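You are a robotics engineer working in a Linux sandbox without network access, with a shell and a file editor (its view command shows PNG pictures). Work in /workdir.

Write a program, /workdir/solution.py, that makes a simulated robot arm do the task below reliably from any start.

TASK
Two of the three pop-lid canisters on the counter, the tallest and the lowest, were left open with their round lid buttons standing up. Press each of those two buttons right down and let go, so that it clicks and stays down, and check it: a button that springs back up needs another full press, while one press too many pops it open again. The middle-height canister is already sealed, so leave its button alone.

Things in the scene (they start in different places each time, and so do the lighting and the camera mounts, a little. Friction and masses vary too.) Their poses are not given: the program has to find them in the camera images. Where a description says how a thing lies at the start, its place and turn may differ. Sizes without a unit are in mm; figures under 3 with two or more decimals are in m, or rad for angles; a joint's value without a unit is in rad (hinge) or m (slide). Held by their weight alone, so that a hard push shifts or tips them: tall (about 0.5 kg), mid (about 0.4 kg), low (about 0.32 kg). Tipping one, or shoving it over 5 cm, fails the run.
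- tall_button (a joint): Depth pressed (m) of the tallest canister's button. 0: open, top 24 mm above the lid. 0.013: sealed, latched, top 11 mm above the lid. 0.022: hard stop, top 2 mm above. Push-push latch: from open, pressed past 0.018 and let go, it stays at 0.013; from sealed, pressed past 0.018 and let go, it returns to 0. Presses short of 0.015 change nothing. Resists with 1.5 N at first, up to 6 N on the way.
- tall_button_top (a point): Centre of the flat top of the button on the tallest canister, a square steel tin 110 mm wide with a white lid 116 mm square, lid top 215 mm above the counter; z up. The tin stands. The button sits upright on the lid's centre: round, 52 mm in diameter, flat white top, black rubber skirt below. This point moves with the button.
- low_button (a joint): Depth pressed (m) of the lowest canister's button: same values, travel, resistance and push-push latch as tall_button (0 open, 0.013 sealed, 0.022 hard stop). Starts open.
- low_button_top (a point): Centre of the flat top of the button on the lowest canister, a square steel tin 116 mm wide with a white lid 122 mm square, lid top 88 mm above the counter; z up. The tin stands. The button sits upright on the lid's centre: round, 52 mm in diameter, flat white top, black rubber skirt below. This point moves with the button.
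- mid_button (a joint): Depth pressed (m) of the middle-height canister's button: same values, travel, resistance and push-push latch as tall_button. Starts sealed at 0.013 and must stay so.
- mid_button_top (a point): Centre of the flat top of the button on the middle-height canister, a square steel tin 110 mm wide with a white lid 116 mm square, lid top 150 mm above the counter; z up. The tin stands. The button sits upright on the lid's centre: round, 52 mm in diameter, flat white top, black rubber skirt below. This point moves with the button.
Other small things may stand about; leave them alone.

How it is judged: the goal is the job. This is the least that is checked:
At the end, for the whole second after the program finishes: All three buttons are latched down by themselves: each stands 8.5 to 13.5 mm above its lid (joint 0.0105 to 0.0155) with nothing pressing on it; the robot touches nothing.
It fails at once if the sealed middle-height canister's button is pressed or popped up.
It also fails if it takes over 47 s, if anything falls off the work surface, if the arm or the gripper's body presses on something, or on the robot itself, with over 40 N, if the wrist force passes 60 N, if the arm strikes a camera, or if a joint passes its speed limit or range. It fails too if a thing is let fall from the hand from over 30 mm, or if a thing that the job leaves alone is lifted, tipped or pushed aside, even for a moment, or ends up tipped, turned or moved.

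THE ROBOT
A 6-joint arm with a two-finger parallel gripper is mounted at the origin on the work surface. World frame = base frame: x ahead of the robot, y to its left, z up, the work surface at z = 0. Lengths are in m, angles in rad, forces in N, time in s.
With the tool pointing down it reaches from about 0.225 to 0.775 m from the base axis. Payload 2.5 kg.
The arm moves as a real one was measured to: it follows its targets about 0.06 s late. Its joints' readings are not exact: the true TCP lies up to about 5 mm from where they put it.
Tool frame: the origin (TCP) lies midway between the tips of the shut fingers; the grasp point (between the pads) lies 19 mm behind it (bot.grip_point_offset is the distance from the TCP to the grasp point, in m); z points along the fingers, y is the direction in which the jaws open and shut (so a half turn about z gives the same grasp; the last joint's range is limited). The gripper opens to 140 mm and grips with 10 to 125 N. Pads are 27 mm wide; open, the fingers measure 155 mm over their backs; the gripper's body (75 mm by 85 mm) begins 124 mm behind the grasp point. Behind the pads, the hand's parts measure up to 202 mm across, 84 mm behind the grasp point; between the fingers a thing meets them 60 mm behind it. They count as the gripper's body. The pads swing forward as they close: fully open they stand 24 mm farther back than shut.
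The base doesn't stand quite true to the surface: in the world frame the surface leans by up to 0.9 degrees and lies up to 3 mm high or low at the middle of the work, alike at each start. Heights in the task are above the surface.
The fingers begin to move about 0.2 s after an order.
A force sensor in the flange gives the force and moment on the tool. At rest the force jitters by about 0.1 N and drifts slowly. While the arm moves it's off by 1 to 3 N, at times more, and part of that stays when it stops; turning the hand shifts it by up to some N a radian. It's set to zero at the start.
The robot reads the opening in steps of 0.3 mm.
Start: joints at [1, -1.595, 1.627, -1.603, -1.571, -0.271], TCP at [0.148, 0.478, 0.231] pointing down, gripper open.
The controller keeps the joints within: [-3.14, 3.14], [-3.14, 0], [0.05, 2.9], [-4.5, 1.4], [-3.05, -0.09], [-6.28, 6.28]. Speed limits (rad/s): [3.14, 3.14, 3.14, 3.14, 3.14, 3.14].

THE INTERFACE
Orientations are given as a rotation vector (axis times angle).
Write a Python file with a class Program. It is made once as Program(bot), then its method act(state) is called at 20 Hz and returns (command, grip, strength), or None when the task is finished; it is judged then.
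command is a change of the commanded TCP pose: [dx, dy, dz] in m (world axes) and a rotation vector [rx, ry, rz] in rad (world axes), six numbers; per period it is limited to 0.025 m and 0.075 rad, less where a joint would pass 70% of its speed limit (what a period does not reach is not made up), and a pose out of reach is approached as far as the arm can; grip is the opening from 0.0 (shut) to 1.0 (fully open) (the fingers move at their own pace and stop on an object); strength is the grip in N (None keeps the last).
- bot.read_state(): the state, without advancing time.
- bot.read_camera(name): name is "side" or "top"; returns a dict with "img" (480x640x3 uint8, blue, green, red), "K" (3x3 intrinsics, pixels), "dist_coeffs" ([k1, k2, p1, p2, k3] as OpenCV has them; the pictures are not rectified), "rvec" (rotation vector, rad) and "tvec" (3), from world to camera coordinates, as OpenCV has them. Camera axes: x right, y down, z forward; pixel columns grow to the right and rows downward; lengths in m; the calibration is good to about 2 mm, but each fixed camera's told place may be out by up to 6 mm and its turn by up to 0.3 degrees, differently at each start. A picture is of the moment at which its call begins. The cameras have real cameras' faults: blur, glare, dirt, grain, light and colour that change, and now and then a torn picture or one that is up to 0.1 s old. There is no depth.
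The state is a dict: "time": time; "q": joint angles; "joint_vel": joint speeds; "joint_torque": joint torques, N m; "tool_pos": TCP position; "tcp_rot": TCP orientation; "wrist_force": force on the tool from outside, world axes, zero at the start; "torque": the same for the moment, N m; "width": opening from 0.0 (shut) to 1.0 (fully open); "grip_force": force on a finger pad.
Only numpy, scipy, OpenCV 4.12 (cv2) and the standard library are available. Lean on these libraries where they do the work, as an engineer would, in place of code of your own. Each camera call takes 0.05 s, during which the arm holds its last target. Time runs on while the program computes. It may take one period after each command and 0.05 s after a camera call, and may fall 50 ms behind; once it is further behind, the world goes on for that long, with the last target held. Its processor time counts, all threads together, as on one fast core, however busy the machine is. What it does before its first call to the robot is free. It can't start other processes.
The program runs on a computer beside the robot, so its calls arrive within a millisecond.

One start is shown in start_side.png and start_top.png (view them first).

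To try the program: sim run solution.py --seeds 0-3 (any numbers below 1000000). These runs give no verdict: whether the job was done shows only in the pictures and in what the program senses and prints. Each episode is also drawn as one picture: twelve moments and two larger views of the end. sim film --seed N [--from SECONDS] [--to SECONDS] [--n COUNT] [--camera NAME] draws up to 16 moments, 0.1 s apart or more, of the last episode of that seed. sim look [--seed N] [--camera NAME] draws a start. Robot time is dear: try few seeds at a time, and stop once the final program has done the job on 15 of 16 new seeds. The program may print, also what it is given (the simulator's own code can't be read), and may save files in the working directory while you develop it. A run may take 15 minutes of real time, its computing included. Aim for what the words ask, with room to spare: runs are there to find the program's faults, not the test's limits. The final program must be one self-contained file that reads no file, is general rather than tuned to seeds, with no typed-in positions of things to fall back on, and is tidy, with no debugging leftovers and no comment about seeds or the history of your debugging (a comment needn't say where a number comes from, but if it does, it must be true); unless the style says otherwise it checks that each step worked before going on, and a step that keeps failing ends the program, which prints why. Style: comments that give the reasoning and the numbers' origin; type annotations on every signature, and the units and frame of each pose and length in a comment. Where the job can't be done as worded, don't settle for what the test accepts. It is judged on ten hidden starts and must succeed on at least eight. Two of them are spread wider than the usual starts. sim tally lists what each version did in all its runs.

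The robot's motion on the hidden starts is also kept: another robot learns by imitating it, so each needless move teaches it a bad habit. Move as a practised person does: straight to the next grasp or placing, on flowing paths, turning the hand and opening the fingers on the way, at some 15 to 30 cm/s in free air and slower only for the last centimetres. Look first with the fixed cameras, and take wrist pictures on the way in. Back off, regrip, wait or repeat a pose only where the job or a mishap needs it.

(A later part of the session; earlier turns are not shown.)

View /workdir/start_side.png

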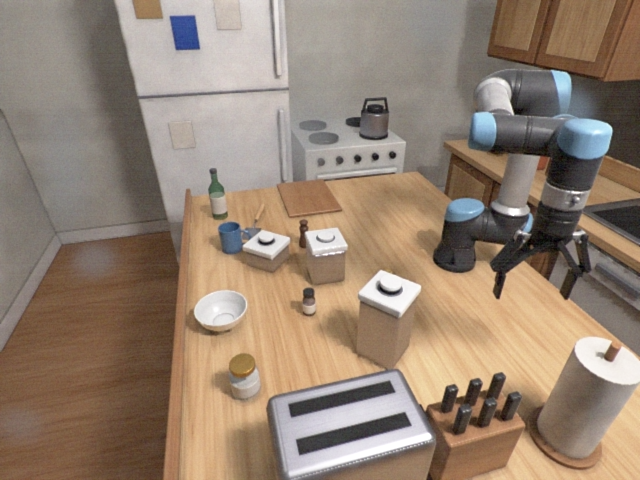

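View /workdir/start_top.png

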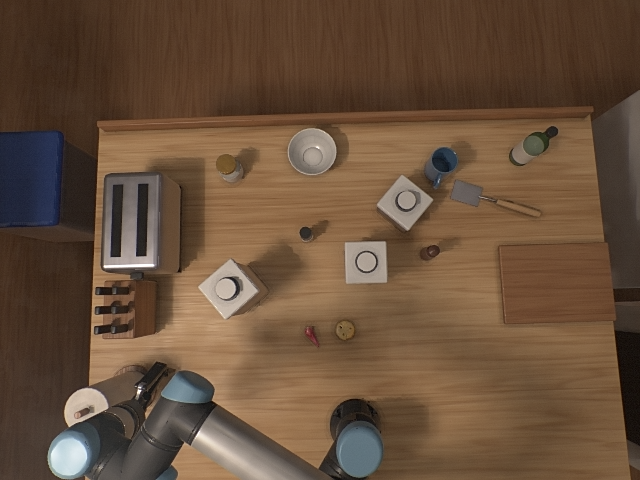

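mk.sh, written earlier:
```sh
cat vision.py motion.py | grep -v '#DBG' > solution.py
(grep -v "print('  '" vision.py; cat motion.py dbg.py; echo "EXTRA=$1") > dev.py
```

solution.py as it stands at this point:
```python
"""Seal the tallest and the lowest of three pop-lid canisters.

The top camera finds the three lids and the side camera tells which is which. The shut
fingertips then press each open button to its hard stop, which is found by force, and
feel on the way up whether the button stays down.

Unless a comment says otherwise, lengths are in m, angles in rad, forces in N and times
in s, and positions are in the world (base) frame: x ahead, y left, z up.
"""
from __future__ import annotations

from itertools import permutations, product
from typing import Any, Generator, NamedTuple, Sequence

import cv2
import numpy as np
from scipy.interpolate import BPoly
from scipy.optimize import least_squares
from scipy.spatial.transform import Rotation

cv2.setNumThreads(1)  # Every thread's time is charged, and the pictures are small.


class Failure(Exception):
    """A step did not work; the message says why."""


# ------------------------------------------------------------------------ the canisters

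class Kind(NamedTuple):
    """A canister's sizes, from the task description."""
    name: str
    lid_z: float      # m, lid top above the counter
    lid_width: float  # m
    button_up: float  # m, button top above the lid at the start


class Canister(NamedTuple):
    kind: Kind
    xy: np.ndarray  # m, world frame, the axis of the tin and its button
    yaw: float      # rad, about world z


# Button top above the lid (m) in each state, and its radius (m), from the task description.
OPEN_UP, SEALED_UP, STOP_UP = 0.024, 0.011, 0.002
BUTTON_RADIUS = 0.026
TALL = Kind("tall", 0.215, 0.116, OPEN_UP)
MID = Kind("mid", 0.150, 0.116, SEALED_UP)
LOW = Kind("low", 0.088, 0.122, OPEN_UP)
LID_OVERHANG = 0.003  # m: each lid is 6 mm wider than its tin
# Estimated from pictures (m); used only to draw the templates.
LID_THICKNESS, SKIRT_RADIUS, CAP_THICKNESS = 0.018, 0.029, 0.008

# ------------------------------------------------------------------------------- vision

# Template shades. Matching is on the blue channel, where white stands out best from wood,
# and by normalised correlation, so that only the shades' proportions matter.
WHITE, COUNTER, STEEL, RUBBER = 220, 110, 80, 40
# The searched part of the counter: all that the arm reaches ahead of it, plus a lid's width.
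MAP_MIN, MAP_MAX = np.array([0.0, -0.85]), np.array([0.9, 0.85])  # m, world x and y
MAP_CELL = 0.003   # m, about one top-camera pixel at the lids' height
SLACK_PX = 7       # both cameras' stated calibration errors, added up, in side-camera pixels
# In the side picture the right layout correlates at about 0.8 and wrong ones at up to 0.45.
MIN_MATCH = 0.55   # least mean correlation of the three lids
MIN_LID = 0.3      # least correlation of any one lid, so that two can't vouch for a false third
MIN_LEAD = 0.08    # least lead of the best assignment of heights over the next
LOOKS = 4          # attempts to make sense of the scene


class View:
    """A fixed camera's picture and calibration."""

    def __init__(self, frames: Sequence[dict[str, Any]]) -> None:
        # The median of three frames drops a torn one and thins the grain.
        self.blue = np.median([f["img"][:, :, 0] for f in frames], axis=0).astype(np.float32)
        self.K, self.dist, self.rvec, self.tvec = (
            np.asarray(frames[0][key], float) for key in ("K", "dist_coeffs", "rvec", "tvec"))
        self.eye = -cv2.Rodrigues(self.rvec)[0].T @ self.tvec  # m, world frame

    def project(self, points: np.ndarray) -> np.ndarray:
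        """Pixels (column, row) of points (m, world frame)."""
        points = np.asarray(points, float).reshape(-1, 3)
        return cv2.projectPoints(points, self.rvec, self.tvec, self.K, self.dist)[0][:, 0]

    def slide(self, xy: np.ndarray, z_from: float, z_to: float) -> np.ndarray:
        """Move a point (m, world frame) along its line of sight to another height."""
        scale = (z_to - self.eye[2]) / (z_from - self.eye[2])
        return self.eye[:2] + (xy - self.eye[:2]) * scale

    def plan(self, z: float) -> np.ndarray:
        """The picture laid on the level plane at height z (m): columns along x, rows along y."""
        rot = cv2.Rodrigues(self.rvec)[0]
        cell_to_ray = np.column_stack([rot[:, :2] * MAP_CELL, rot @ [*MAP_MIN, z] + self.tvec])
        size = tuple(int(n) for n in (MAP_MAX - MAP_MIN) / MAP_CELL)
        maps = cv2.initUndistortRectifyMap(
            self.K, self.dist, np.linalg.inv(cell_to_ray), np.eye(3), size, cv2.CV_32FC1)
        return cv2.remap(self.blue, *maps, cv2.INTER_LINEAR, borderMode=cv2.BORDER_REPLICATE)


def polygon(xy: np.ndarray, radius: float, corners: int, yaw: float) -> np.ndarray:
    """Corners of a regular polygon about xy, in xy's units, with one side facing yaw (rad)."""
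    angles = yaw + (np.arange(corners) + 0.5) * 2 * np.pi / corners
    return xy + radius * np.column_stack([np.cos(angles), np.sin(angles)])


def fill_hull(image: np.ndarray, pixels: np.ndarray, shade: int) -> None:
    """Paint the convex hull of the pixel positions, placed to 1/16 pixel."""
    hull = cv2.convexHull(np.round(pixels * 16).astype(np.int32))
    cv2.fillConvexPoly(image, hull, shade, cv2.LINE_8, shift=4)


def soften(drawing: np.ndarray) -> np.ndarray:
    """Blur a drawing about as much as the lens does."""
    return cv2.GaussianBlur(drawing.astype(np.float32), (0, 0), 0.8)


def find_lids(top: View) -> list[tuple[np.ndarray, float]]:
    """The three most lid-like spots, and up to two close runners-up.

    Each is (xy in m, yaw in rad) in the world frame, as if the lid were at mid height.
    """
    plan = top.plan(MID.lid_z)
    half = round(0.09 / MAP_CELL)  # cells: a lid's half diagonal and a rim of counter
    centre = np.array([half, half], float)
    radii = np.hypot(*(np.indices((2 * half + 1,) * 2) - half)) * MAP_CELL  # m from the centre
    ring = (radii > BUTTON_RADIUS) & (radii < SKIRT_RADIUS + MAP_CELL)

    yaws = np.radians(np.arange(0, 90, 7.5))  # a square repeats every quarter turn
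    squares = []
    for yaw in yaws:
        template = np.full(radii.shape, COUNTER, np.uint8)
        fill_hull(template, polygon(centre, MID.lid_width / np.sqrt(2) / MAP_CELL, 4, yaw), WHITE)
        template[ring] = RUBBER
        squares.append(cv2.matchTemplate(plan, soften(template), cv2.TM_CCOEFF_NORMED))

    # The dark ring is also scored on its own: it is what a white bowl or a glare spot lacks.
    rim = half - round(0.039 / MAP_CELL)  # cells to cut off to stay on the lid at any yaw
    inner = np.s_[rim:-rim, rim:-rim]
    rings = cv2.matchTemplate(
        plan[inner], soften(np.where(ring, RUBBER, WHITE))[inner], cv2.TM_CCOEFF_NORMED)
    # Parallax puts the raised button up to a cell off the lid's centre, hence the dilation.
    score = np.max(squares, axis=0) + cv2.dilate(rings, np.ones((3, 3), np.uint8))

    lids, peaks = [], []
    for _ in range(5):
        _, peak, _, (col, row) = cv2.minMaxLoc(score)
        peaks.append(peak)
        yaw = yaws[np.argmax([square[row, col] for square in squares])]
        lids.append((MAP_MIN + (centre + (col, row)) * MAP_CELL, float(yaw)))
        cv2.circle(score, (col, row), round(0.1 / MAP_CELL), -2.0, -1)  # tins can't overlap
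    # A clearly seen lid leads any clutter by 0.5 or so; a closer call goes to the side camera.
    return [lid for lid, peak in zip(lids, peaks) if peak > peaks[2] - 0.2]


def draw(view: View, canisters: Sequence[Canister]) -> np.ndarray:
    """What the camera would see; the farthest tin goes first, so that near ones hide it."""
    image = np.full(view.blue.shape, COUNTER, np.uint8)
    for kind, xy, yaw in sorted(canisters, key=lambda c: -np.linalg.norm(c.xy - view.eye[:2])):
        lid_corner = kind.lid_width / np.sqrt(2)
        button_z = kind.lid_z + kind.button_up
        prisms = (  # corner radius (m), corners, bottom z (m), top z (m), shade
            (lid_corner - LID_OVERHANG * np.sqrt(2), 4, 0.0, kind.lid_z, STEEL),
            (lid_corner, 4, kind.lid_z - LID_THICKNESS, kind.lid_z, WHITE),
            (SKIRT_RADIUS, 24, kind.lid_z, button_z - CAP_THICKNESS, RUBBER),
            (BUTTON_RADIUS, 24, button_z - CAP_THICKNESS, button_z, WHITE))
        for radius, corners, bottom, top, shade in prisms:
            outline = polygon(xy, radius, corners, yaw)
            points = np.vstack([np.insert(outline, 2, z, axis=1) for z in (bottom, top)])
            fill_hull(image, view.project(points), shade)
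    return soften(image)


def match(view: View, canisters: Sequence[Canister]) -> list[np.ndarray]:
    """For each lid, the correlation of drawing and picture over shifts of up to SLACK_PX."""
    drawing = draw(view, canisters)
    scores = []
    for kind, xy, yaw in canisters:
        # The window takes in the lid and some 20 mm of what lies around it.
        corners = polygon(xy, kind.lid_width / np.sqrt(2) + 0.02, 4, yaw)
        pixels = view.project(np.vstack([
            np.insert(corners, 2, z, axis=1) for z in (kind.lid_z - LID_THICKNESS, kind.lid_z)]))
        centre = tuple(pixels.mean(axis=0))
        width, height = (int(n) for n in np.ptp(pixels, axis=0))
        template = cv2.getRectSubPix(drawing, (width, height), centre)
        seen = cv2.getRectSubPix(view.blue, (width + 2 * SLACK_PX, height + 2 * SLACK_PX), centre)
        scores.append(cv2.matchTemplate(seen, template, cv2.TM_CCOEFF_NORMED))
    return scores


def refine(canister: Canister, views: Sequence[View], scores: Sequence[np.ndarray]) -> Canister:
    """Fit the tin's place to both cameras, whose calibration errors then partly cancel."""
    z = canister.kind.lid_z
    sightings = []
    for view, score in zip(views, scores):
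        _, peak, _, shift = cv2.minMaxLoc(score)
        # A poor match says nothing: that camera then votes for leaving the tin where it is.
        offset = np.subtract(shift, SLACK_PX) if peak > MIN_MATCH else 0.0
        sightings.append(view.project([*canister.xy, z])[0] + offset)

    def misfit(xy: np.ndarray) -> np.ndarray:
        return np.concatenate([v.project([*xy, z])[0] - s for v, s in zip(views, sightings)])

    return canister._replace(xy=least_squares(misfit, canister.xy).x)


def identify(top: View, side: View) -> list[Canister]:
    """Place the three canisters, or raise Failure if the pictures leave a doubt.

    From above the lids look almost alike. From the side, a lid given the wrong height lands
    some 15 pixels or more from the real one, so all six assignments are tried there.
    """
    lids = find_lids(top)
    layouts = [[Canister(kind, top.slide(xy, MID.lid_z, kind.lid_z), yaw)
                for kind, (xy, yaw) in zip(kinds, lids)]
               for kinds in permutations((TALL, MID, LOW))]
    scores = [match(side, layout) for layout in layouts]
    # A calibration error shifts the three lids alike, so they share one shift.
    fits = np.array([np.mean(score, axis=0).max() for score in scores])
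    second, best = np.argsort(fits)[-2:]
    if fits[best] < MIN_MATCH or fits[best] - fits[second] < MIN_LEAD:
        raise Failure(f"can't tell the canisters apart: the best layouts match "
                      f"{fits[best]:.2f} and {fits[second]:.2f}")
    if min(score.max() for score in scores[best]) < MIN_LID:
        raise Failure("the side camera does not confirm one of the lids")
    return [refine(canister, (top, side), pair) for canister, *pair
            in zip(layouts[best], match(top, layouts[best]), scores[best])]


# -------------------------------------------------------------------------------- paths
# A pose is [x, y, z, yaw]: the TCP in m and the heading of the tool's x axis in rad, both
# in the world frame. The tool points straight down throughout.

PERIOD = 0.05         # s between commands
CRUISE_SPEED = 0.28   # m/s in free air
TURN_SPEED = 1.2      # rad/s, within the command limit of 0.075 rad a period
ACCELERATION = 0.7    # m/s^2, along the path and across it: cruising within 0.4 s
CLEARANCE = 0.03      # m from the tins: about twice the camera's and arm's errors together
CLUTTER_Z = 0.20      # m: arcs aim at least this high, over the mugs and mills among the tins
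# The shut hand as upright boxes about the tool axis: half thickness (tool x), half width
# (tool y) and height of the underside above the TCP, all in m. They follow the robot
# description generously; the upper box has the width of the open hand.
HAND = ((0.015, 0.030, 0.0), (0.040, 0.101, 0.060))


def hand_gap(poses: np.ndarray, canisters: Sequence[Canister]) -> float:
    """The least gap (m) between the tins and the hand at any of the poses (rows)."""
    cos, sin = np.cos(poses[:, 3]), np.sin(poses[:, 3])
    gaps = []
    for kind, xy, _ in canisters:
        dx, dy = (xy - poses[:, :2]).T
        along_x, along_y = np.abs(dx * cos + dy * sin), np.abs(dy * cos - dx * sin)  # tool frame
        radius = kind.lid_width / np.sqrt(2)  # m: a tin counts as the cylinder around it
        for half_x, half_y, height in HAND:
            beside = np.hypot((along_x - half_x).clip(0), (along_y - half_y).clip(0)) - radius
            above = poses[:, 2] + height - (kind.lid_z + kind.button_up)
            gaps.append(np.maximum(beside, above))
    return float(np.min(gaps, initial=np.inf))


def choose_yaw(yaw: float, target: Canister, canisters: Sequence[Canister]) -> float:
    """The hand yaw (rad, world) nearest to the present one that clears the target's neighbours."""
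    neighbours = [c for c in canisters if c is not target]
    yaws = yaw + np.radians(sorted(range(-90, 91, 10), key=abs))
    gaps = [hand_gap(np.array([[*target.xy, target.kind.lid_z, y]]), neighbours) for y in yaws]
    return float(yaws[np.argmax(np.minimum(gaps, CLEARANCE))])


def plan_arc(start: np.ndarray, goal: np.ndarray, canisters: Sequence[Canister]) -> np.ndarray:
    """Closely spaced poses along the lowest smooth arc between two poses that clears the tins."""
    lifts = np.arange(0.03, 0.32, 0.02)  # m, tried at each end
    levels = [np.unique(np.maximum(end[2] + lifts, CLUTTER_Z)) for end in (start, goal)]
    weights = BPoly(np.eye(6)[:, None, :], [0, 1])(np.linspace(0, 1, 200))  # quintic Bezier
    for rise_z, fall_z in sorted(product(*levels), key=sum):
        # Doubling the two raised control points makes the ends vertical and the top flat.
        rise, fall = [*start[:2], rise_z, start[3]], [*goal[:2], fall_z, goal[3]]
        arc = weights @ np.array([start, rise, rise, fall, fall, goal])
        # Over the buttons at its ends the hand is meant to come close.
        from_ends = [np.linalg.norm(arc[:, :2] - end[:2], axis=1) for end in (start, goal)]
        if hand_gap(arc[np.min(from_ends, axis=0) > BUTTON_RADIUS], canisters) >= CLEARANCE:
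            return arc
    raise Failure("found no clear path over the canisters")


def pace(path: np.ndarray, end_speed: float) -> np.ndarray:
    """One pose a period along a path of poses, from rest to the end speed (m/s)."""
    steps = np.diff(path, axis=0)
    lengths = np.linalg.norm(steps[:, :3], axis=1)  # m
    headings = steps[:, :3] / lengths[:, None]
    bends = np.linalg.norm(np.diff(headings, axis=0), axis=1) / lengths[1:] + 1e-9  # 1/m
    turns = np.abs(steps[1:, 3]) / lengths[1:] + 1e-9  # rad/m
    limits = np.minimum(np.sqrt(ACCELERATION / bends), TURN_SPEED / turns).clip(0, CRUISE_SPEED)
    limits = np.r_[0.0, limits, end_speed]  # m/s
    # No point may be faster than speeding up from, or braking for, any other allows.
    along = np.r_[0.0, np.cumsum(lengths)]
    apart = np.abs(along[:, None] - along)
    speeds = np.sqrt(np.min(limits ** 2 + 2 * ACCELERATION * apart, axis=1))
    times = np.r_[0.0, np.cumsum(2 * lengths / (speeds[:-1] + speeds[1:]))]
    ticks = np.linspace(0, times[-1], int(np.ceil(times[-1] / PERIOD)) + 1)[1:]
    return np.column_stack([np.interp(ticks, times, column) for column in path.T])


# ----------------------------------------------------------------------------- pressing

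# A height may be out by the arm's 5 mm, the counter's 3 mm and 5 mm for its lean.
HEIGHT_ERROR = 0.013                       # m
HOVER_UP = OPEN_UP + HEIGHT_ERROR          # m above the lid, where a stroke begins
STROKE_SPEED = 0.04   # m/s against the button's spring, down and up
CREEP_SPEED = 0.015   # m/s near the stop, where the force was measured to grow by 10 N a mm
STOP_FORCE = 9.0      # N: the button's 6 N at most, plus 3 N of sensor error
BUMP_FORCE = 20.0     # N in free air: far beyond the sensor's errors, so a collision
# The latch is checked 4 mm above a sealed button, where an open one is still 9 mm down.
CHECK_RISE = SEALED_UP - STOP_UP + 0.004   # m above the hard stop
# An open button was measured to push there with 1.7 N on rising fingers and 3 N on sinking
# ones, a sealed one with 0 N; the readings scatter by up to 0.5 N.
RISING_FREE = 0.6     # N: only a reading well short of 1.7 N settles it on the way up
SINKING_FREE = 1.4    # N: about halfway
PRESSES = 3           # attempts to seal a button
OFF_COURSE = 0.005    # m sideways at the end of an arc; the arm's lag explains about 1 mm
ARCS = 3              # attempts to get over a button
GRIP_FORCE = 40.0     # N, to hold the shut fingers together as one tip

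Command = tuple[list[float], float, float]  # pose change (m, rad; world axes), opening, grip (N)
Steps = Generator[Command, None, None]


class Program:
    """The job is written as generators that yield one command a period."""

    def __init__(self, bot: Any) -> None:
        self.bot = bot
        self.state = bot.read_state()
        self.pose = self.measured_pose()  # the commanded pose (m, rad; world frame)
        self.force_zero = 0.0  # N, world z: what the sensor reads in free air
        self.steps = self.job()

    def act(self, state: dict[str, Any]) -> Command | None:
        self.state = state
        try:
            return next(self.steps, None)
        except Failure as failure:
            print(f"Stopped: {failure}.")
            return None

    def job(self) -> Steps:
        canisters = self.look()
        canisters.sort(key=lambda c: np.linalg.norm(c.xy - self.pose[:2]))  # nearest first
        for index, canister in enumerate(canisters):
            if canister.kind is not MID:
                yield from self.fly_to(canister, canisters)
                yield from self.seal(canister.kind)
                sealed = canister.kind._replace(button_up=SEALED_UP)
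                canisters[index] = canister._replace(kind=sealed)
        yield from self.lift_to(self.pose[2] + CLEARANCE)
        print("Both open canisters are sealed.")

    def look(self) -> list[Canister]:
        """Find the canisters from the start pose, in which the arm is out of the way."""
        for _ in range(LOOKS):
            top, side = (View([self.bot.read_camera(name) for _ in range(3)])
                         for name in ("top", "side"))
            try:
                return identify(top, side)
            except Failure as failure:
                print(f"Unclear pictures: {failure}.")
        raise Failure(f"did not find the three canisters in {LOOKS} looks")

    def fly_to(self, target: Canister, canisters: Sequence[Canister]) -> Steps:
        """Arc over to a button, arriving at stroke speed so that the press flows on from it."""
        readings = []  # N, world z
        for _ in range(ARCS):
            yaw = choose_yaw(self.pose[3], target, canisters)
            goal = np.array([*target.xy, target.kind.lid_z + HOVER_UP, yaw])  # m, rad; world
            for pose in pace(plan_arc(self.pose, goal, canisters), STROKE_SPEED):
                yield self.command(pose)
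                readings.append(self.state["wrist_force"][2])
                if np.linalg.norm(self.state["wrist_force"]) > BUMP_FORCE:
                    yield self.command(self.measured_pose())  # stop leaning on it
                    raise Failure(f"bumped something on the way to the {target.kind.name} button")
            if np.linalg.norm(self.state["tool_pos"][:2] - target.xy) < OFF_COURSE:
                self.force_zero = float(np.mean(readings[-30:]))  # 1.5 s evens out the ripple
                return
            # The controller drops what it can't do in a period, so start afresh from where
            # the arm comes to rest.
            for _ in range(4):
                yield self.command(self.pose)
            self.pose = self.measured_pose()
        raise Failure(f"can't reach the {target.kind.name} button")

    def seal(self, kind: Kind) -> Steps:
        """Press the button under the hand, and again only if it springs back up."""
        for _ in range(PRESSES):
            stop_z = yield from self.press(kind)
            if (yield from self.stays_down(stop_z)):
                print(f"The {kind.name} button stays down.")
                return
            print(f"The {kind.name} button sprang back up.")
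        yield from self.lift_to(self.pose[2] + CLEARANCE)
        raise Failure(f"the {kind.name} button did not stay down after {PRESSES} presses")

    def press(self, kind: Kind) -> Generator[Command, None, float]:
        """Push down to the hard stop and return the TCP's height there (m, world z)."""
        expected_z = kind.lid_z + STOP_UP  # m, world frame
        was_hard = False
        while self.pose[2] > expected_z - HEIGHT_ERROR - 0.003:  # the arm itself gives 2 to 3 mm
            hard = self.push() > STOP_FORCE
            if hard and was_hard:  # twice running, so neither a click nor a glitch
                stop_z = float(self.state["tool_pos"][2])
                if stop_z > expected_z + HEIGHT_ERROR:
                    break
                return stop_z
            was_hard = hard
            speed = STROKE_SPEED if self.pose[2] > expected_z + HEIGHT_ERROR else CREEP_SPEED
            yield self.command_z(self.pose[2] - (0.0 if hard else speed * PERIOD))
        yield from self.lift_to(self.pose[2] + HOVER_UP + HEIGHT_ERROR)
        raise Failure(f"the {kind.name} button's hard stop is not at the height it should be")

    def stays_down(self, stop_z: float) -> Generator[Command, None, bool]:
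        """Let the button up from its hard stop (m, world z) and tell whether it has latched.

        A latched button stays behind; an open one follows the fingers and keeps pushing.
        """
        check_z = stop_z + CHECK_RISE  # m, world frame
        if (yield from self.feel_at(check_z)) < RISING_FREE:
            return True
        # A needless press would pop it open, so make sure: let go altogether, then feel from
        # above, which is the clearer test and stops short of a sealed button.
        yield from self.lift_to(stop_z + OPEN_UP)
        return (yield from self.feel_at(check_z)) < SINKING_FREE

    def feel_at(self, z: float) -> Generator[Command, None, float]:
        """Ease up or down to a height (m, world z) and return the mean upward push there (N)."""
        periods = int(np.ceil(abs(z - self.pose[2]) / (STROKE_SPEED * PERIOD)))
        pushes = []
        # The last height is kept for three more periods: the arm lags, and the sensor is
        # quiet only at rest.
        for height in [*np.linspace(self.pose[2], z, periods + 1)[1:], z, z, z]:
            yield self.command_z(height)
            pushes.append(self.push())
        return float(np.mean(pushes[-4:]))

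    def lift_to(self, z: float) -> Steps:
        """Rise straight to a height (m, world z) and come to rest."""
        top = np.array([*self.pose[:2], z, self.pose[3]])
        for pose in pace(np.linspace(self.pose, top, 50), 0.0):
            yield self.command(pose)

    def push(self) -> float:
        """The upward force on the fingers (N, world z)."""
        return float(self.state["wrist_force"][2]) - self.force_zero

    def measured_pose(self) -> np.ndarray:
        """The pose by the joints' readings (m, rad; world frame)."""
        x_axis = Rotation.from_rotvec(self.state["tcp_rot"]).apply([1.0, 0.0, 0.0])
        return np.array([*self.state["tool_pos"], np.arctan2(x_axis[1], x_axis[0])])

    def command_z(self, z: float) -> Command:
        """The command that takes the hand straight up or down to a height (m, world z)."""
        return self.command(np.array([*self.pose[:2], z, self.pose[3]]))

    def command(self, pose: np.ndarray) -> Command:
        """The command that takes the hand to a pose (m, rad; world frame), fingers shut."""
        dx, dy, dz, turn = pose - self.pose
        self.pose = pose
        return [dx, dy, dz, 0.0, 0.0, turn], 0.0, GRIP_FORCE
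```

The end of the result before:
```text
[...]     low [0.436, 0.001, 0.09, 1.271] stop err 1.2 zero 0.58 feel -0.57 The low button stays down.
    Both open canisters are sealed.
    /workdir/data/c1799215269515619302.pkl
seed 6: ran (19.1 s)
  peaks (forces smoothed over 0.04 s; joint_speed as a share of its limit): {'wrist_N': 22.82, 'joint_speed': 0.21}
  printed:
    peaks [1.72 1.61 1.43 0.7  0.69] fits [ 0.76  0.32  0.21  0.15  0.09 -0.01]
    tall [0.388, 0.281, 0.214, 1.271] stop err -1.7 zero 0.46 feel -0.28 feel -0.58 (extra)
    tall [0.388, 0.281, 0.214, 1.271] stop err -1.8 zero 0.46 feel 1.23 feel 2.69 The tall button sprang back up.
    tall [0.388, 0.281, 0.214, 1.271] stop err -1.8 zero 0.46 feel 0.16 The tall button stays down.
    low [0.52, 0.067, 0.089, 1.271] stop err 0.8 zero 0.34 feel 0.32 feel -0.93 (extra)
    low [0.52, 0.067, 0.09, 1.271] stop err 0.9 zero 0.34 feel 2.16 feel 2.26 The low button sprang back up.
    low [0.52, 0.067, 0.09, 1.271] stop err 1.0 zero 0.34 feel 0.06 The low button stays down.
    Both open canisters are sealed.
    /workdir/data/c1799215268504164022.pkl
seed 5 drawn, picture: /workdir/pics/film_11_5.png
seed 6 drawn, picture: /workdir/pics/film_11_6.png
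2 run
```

```bash
cd /workdir; python3 - <<'E'
m=open('motion.py').read()
m=m.replace("""with 1.7 N on rising fingers and 3 N on sinking
# ones, a sealed one with 0 N; the readings scatter by up to 0.5 N.""","""with 1.7 N on rising fingers and 2.3 N on sinking
# ones, a sealed one with about 0 N; the readings scatter by some 0.5 N.""").replace("SINKING_FREE = 1.4 ","SINKING_FREE = 1.1 ")
open('motion.py','w').write(m)
E
sh mk.sh 0; sed -n '/-- pressing/,$p' solution.py; grep -n "print(" solution.py; sim run solution.py --seeds 100-103
```

```text
# ----------------------------------------------------------------------------- pressing

# A height may be out by the arm's 5 mm, the counter's 3 mm and 5 mm for its lean.
HEIGHT_ERROR = 0.013                       # m
HOVER_UP = OPEN_UP + HEIGHT_ERROR          # m above the lid, where a stroke begins
STROKE_SPEED = 0.04   # m/s against the button's spring, down and up
CREEP_SPEED = 0.015   # m/s near the stop, where the force was measured to grow by 10 N a mm
STOP_FORCE = 9.0      # N: the button's 6 N at most, plus 3 N of sensor error
BUMP_FORCE = 20.0     # N in free air: far beyond the sensor's errors, so a collision
# The latch is checked 4 mm above a sealed button, where an open one is still 9 mm down.
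CHECK_RISE = SEALED_UP - STOP_UP + 0.004   # m above the hard stop
# An open button was measured to push there with 1.7 N on rising fingers and 2.3 N on sinking
# ones, a sealed one with about 0 N; the readings scatter by some 0.5 N.
RISING_FREE = 0.6     # N: only a reading well short of 1.7 N settles it on the way up
SINKING_FREE = 1.1    # N: about halfway
PRESSES = 3           # attempts to seal a button
OFF_COURSE = 0.005    # m sideways at the end of an arc; the arm's lag explains about 1 mm
ARCS = 3              # attempts to get over a button
GRIP_FORCE = 40.0     # N, to hold the shut fingers together as one tip

Command = tuple[list[float], float, float]  # pose change (m, rad; world axes), opening, grip (N)
Steps = Generator[Command, None, None]


class Program:
    """The job is written as generators that yield one command a period."""

    def __init__(self, bot: Any) -> None:
        self.bot = bot
        self.state = bot.read_state()
        self.pose = self.measured_pose()  # the commanded pose (m, rad; world frame)
        self.force_zero = 0.0  # N, world z: what the sensor reads in free air
        self.steps = self.job()

    def act(self, state: dict[str, Any]) -> Command | None:
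        self.state = state
        try:
            return next(self.steps, None)
        except Failure as failure:
            print(f"Stopped: {failure}.")
            return None

    def job(self) -> Steps:
        canisters = self.look()
        canisters.sort(key=lambda c: np.linalg.norm(c.xy - self.pose[:2]))  # nearest first
        for index, canister in enumerate(canisters):
            if canister.kind is not MID:
                yield from self.fly_to(canister, canisters)
                yield from self.seal(canister.kind)
                sealed = canister.kind._replace(button_up=SEALED_UP)
                canisters[index] = canister._replace(kind=sealed)
        yield from self.lift_to(self.pose[2] + CLEARANCE)
        print("Both open canisters are sealed.")

    def look(self) -> list[Canister]:
        """Find the canisters from the start pose, in which the arm is out of the way."""
        for _ in range(LOOKS):
            top, side = (View([self.bot.read_camera(name) for _ in range(3)])
                         for name in ("top", "side"))
            try:
                return identify(top, side)
            except Failure as failure:
                print(f"Unclear pictures: {failure}.")
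        raise Failure(f"did not find the three canisters in {LOOKS} looks")

    def fly_to(self, target: Canister, canisters: Sequence[Canister]) -> Steps:
        """Arc over to a button, arriving at stroke speed so that the press flows on from it."""
        readings = []  # N, world z
        for _ in range(ARCS):
            yaw = choose_yaw(self.pose[3], target, canisters)
            goal = np.array([*target.xy, target.kind.lid_z + HOVER_UP, yaw])  # m, rad; world
            for pose in pace(plan_arc(self.pose, goal, canisters), STROKE_SPEED):
                yield self.command(pose)
                readings.append(self.state["wrist_force"][2])
                if np.linalg.norm(self.state["wrist_force"]) > BUMP_FORCE:
                    yield self.command(self.measured_pose())  # stop leaning on it
                    raise Failure(f"bumped something on the way to the {target.kind.name} button")
            if np.linalg.norm(self.state["tool_pos"][:2] - target.xy) < OFF_COURSE:
                self.force_zero = float(np.mean(readings[-30:]))  # 1.5 s evens out the ripple
                return
            # The controller drops what it can't do in a period, so start afresh from where
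            # the arm comes to rest.
            for _ in range(4):
                yield self.command(self.pose)
            self.pose = self.measured_pose()
        raise Failure(f"can't reach the {target.kind.name} button")

    def seal(self, kind: Kind) -> Steps:
        """Press the button under the hand, and again only if it springs back up."""
        for _ in range(PRESSES):
            stop_z = yield from self.press(kind)
            if (yield from self.stays_down(stop_z)):
                print(f"The {kind.name} button stays down.")
                return
            print(f"The {kind.name} button sprang back up.")
        yield from self.lift_to(self.pose[2] + CLEARANCE)
        raise Failure(f"the {kind.name} button did not stay down after {PRESSES} presses")

    def press(self, kind: Kind) -> Generator[Command, None, float]:
        """Push down to the hard stop and return the TCP's height there (m, world z)."""
        expected_z = kind.lid_z + STOP_UP  # m, world frame
        was_hard = False
        while self.pose[2] > expected_z - HEIGHT_ERROR - 0.003:  # the arm itself gives 2 to 3 mm
            hard = self.push() > STOP_FORCE
            if hard and was_hard:  # twice running, so neither a click nor a glitch
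                stop_z = float(self.state["tool_pos"][2])
                if stop_z > expected_z + HEIGHT_ERROR:
                    break
                return stop_z
            was_hard = hard
            speed = STROKE_SPEED if self.pose[2] > expected_z + HEIGHT_ERROR else CREEP_SPEED
            yield self.command_z(self.pose[2] - (0.0 if hard else speed * PERIOD))
        yield from self.lift_to(self.pose[2] + HOVER_UP + HEIGHT_ERROR)
        raise Failure(f"the {kind.name} button's hard stop is not at the height it should be")

    def stays_down(self, stop_z: float) -> Generator[Command, None, bool]:
        """Let the button up from its hard stop (m, world z) and tell whether it has latched.

        A latched button stays behind; an open one follows the fingers and keeps pushing.
        """
        check_z = stop_z + CHECK_RISE  # m, world frame
        if (yield from self.feel_at(check_z)) < RISING_FREE:
            return True
        # A needless press would pop it open, so make sure: let go altogether, then feel from
        # above, which is the clearer test and stops short of a sealed button.
        yield from self.lift_to(stop_z + OPEN_UP)
        return (yield from self.feel_at(check_z)) < SINKING_FREE

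    def feel_at(self, z: float) -> Generator[Command, None, float]:
        """Ease up or down to a height (m, world z) and return the mean upward push there (N)."""
        periods = int(np.ceil(abs(z - self.pose[2]) / (STROKE_SPEED * PERIOD)))
        pushes = []
        # The last height is kept for three more periods: the arm lags, and the sensor is
        # quiet only at rest.
        for height in [*np.linspace(self.pose[2], z, periods + 1)[1:], z, z, z]:
            yield self.command_z(height)
            pushes.append(self.push())
        return float(np.mean(pushes[-4:]))

    def lift_to(self, z: float) -> Steps:
        """Rise straight to a height (m, world z) and come to rest."""
        top = np.array([*self.pose[:2], z, self.pose[3]])
        for pose in pace(np.linspace(self.pose, top, 50), 0.0):
            yield self.command(pose)

    def push(self) -> float:
        """The upward force on the fingers (N, world z)."""
        return float(self.state["wrist_force"][2]) - self.force_zero

    def measured_pose(self) -> np.ndarray:
        """The pose by the joints' readings (m, rad; world frame)."""
        x_axis = Rotation.from_rotvec(self.state["tcp_rot"]).apply([1.0, 0.0, 0.0])
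        return np.array([*self.state["tool_pos"], np.arctan2(x_axis[1], x_axis[0])])

    def command_z(self, z: float) -> Command:
        """The command that takes the hand straight up or down to a height (m, world z)."""
        return self.command(np.array([*self.pose[:2], z, self.pose[3]]))

    def command(self, pose: np.ndarray) -> Command:
        """The command that takes the hand to a pose (m, rad; world frame), fingers shut."""
        dx, dy, dz, turn = pose - self.pose
        self.pose = pose
        return [dx, dy, dz, 0.0, 0.0, turn], 0.0, GRIP_FORCE
341:            print(f"Stopped: {failure}.")
354:        print("Both open canisters are sealed.")
364:                print(f"Unclear pictures: {failure}.")
394:                print(f"The {kind.name} button stays down.")
396:            print(f"The {kind.name} button sprang back up.")
seed 100: ran (10.25 s)
  peaks (forces smoothed over 0.04 s; joint_speed as a share of its limit): {'wrist_N': 14.68, 'joint_speed': 0.18}
  printed:
    The tall button stays down.
    The low button stays down.
    Both open canisters are sealed.
seed 101: ran (10.5 s)
  peaks (forces smoothed over 0.04 s; joint_speed as a share of its limit): {'wrist_N': 17.29, 'joint_speed': 0.19}
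  printed:
    The low button stays down.
    The tall button stays down.
    Both open canisters are sealed.
seed 102: ran (10.3 s)
  peaks (forces smoothed over 0.04 s; joint_speed as a share of its limit): {'wrist_N': 18.73, 'joint_speed': 0.23}
  printed:
    The tall button stays down.
    The low button stays down.
    Both open canisters are sealed.
seed 103: ran (10.05 s)
  peaks (forces smoothed over 0.04 s; joint_speed as a share of its limit): {'wrist_N': 19.85, 'joint_speed': 0.22}
  printed:
    The tall button stays down.
    The low button stays down.
    Both open canisters are sealed.
seed 100 drawn, picture: /workdir/pics/film_15_100.png
seed 101 drawn, picture: /workdir/pics/film_15_101.png
seed 102 drawn, picture: /workdir/pics/film_15_102.png
seed 103 drawn, picture: /workdir/pics/film_15_103.png
4 run
```

```bash
cd /workdir; cat > ends.py <<'E'
import cv2,glob,sys,numpy as np
T=[]
for s in range(int(sys.argv[1]),int(sys.argv[2])+1):
    im=cv2.imread(glob.glob(f'pics/film_*_{s}.png')[0])[675+140:675+350,600+190:600+410]
    im=cv2.resize(im,None,fx=3,fy=3,interpolation=cv2.INTER_CUBIC);cv2.putText(im,str(s),(5,25),0,.9,(0,0,255),2);T.append(im)
n=len(T)//2
cv2.imwrite(sys.argv[3],np.vstack([np.hstack(T[:n]),np.hstack(T[n:])]))
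E
python3 ends.py 100 103 pics/e0.png
```

View /workdir/pics/e0.png

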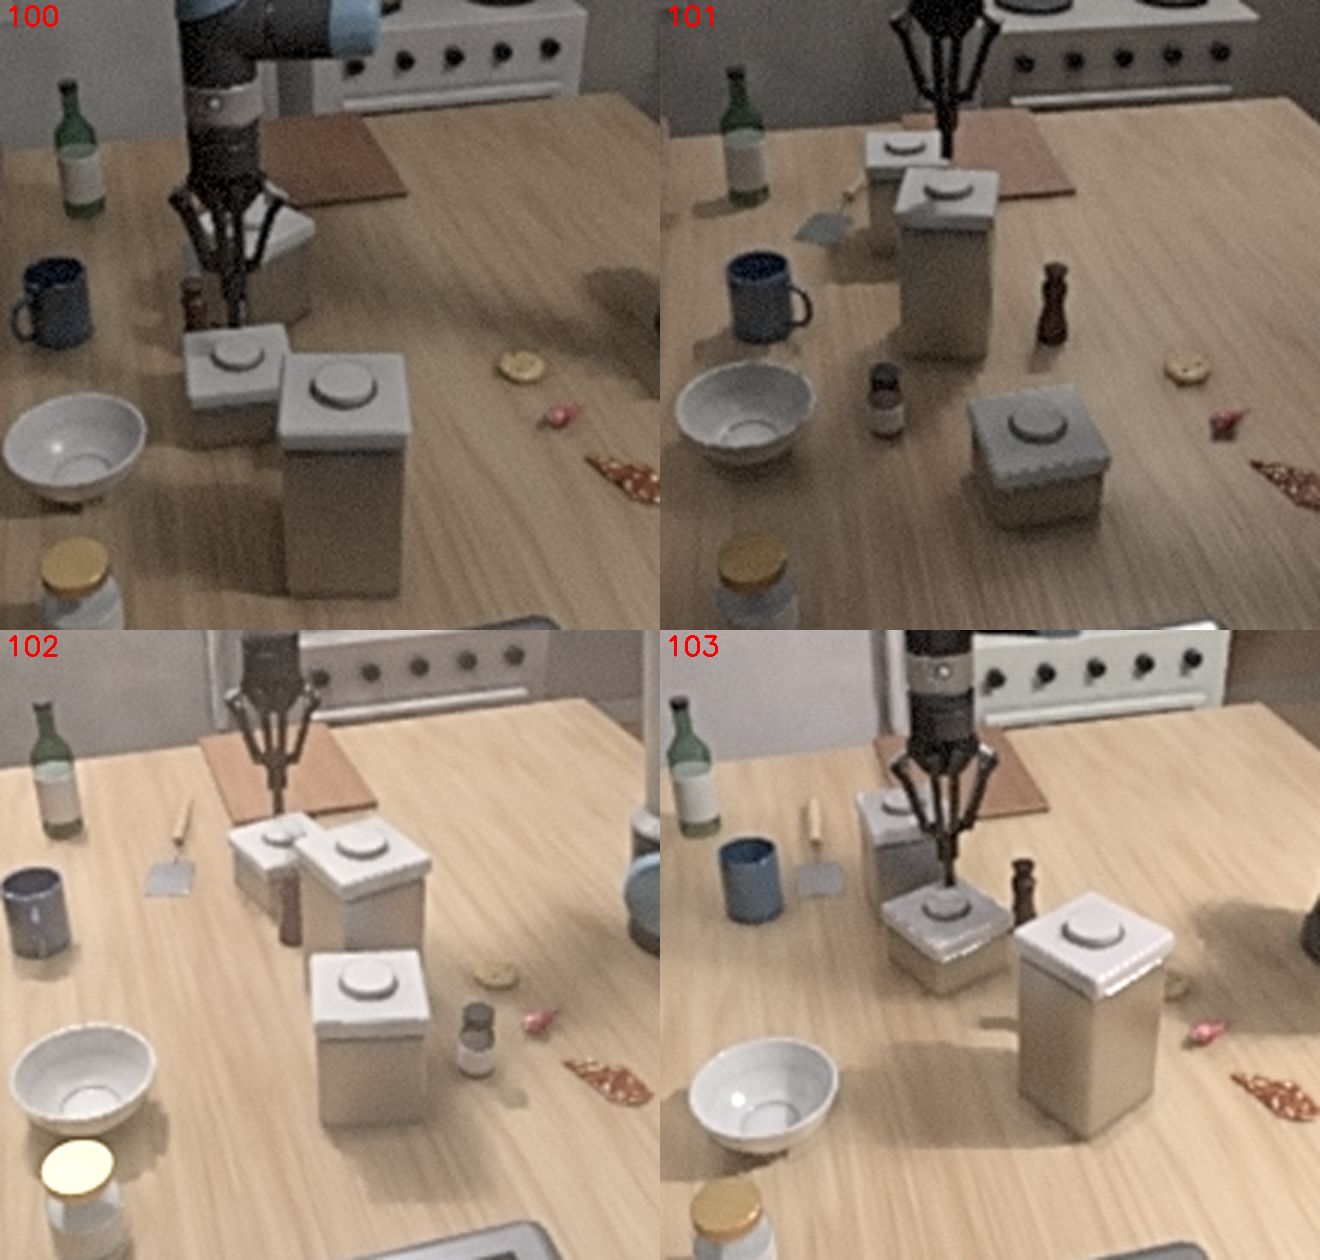

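```bash
cd /workdir; sim run solution.py --seeds 104-109 | grep -v drawn;  sim run solution.py --seeds 110-115 | grep -v drawn; python3 ends.py 104 109 pics/e1.png; python3 ends.py 110 115 pics/e2.png; sim tally
```

View /workdir/pics/e1.png

View /workdir/pics/e2.png

```text
seed 104: ran (10.35 s)
  peaks (forces smoothed over 0.04 s; joint_speed as a share of its limit): {'wrist_N': 22.57, 'joint_speed': 0.21}
  printed:
    The tall button stays down.
    The low button stays down.
    Both open canisters are sealed.
seed 105: ran (10.25 s)
  peaks (forces smoothed over 0.04 s; joint_speed as a share of its limit): {'wrist_N': 18.89, 'joint_speed': 0.2}
  printed:
    The low button stays down.
    The tall button stays down.
    Both open canisters are sealed.
seed 106: ran (10.8 s)
  peaks (forces smoothed over 0.04 s; joint_speed as a share of its limit): {'wrist_N': 18.27, 'joint_speed': 0.21}
  printed:
    The low button stays down.
    The tall button stays down.
    Both open canisters are sealed.
seed 107: ran (11.3 s)
  peaks (forces smoothed over 0.04 s; joint_speed as a share of its limit): {'wrist_N': 20.0, 'joint_speed': 0.2}
  printed:
    The tall button stays down.
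    The low button stays down.
    Both open canisters are sealed.
seed 108: ran (10.7 s)
  peaks (forces smoothed over 0.04 s; joint_speed as a share of its limit): {'wrist_N': 16.89, 'joint_speed': 0.2}
  printed:
    The low button stays down.
    The tall button stays down.
    Both open canisters are sealed.
seed 109: ran (10.4 s)
  peaks (forces smoothed over 0.04 s; joint_speed as a share of its limit): {'wrist_N': 19.78, 'joint_speed': 0.18}
  printed:
    The tall button stays down.
    The low button stays down.
    Both open canisters are sealed.
6 run
seed 110: ran (10.75 s)
  peaks (forces smoothed over 0.04 s; joint_speed as a share of its limit): {'wrist_N': 16.11, 'joint_speed': 0.18}
  printed:
    The low button stays down.
    The tall button stays down.
    Both open canisters are sealed.
seed 111: ran (10.5 s)
  peaks (forces smoothed over 0.04 s; joint_speed as a share of its limit): {'wrist_N': 18.54, 'joint_speed': 0.19}
  printed:
    The tall button stays down.
    The low button stays down.
    Both open canisters are sealed.
seed 112: ran (10.55 s)
  peaks (forces smoothed over 0.04 s; joint_speed as a share of its limit): {'wrist_N': 16.69, 'joint_speed': 0.23}
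  printed:
    The low button stays down.
    The tall button stays down.
    Both open canisters are sealed.
seed 113: ran (10.75 s)
  peaks (forces smoothed over 0.04 s; joint_speed as a share of its limit): {'wrist_N': 22.3, 'joint_speed': 0.22}
  printed:
    The tall button stays down.
    The low button stays down.
    Both open canisters are sealed.
seed 114: ran (11.65 s)
  peaks (forces smoothed over 0.04 s; joint_speed as a share of its limit): {'wrist_N': 19.07, 'joint_speed': 0.21}
  printed:
    The low button stays down.
    The tall button stays down.
    Both open canisters are sealed.
seed 115: ran (10.3 s)
  peaks (forces smoothed over 0.04 s; joint_speed as a share of its limit): {'wrist_N': 16.22, 'joint_speed': 0.22}
  printed:
    The tall button stays down.
    The low button stays down.
    Both open canisters are sealed.
6 run
version 1, cap.py: 4 runs, on seeds 0-3; peak wrist force 0 N, highest fall 0 mm, largest shift of a thing to be left alone 0 mm
version 2, e1.py: 1 runs, on seeds 0; peak wrist force 18 N, highest fall 0 mm, largest shift of a thing to be left alone 0 mm
version 3, dev.py: 4 runs, on seeds 4-7; peak wrist force 26 N, highest fall 0 mm, largest shift of a thing to be left alone 0 mm
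version 4, dev.py: 2 runs, on seeds 5-6; peak wrist force 23 N, highest fall 0 mm, largest shift of a thing to be left alone 0 mm
version 5, solution.py as it stands: 16 runs, on seeds 100-115; peak wrist force 23 N, highest fall 0 mm, largest shift of a thing to be left alone 0 mm
```

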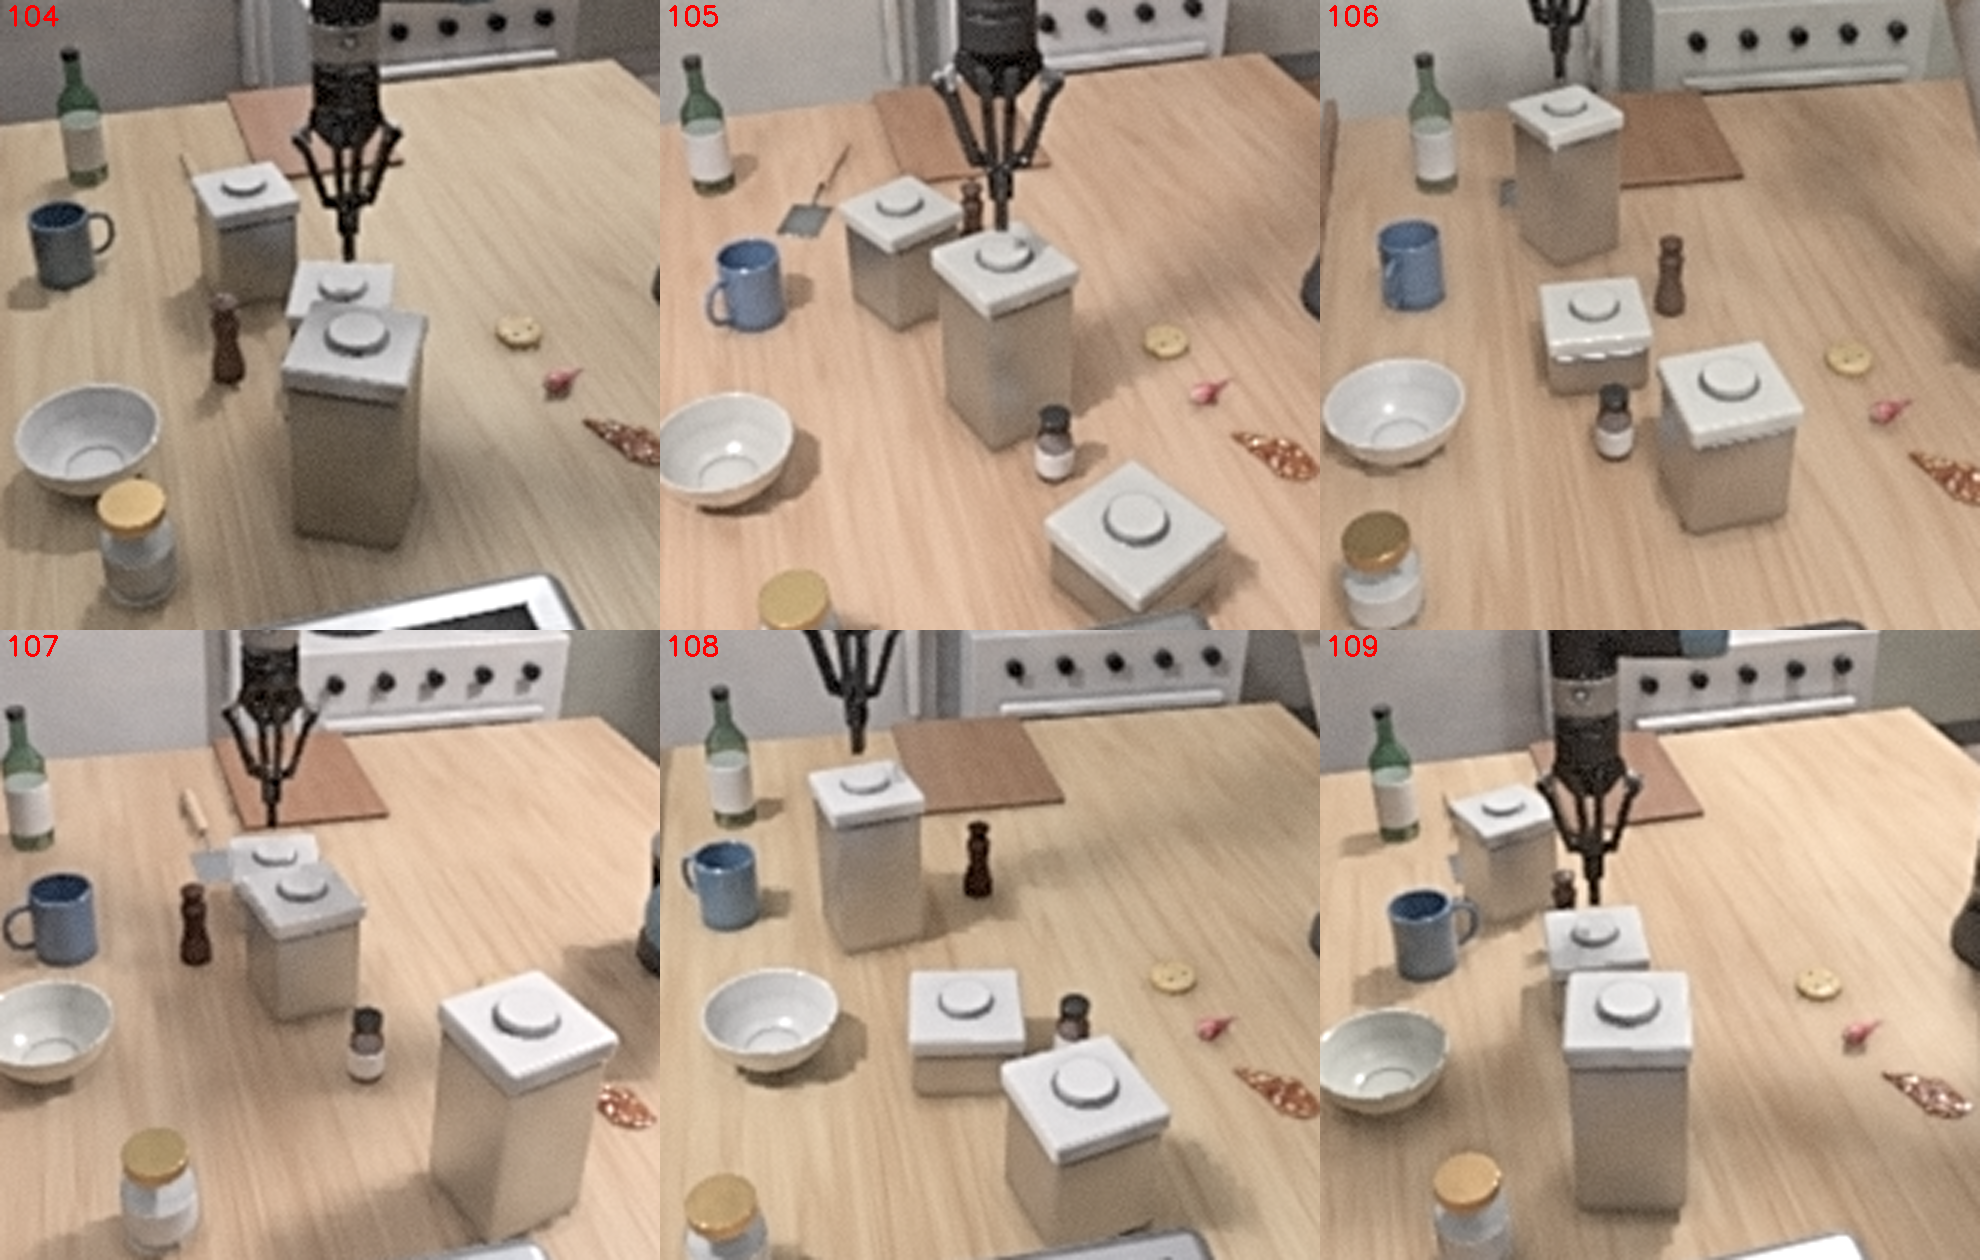

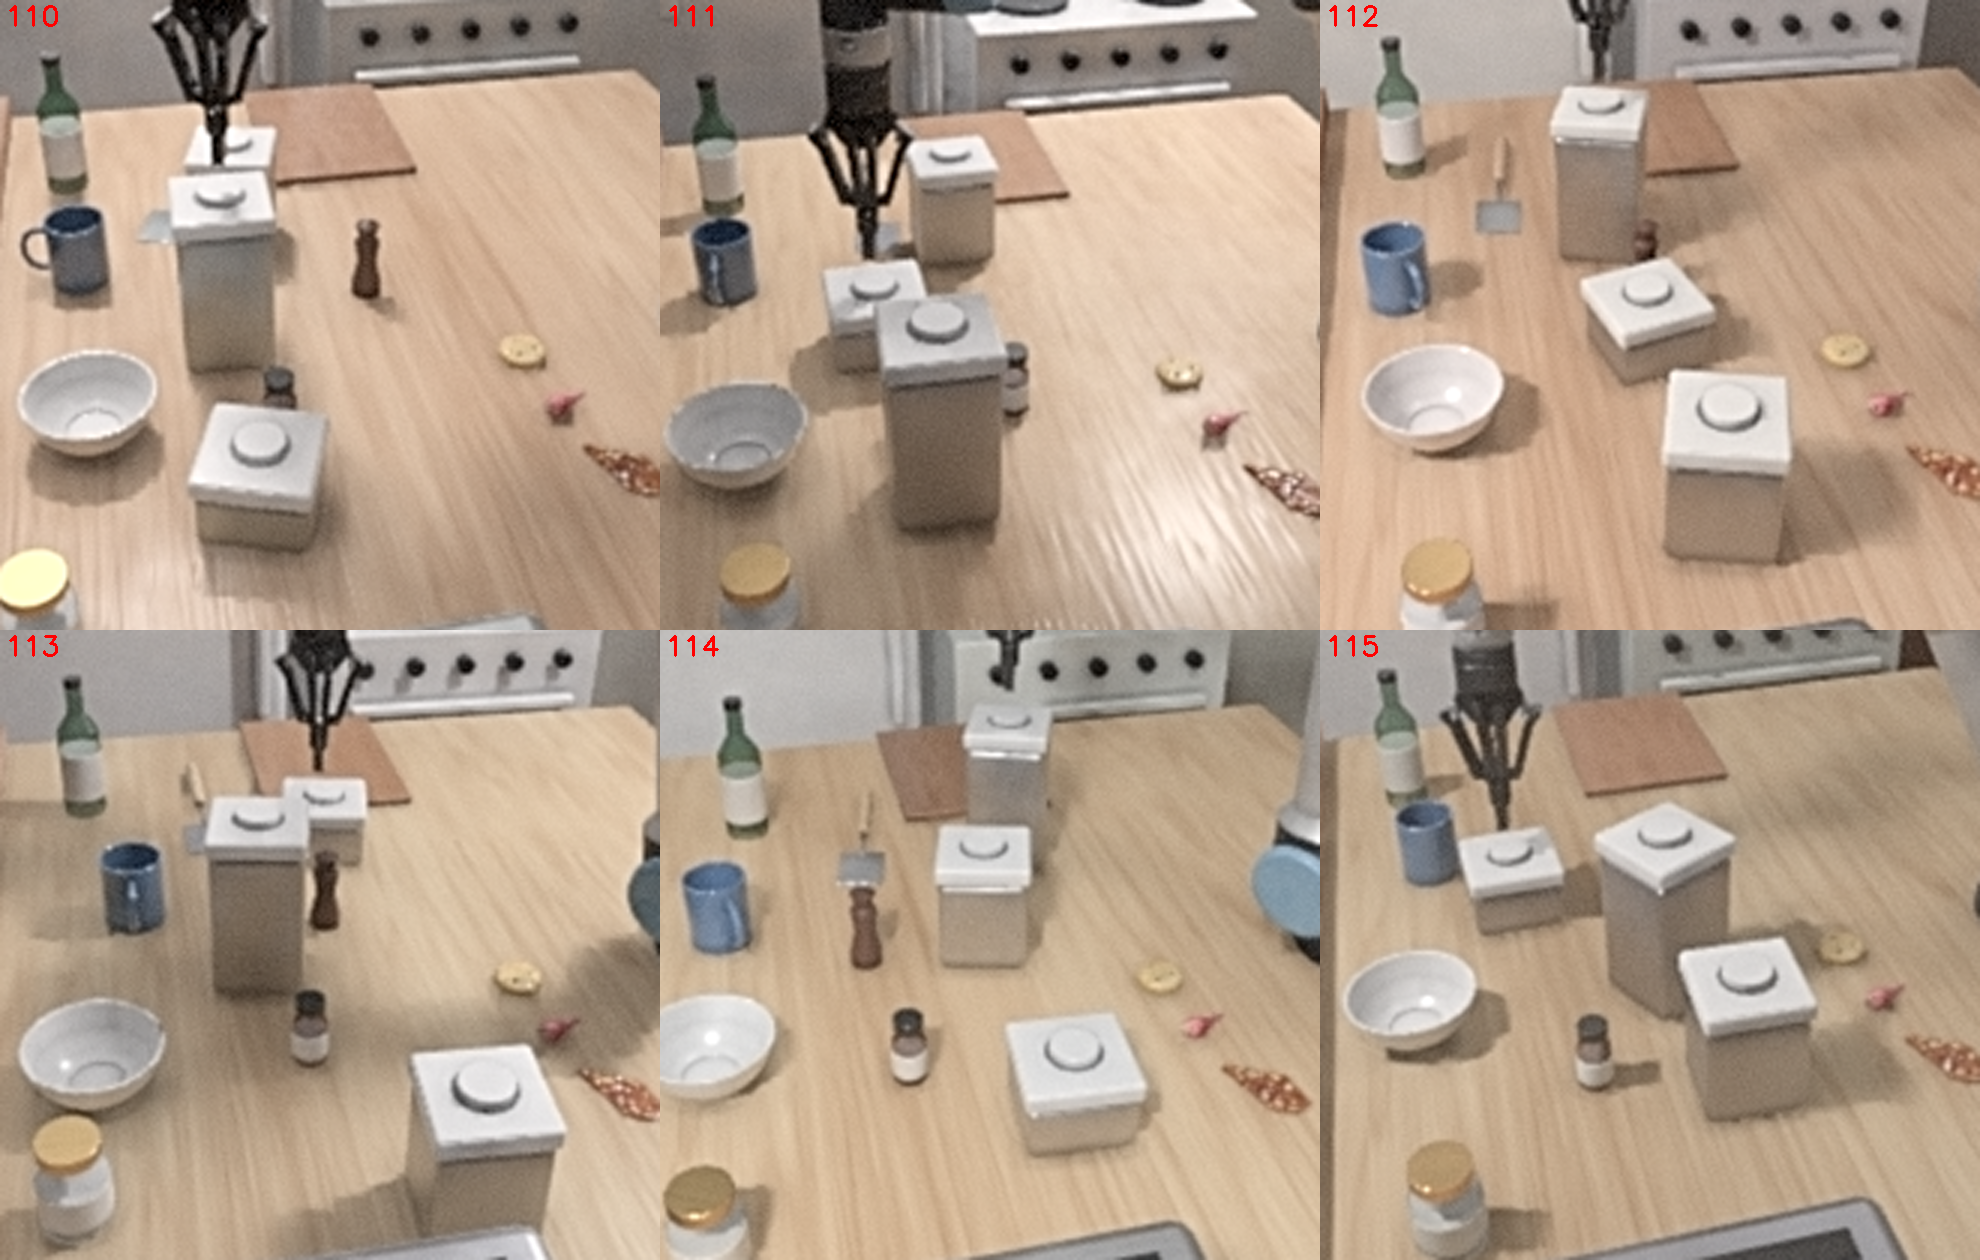

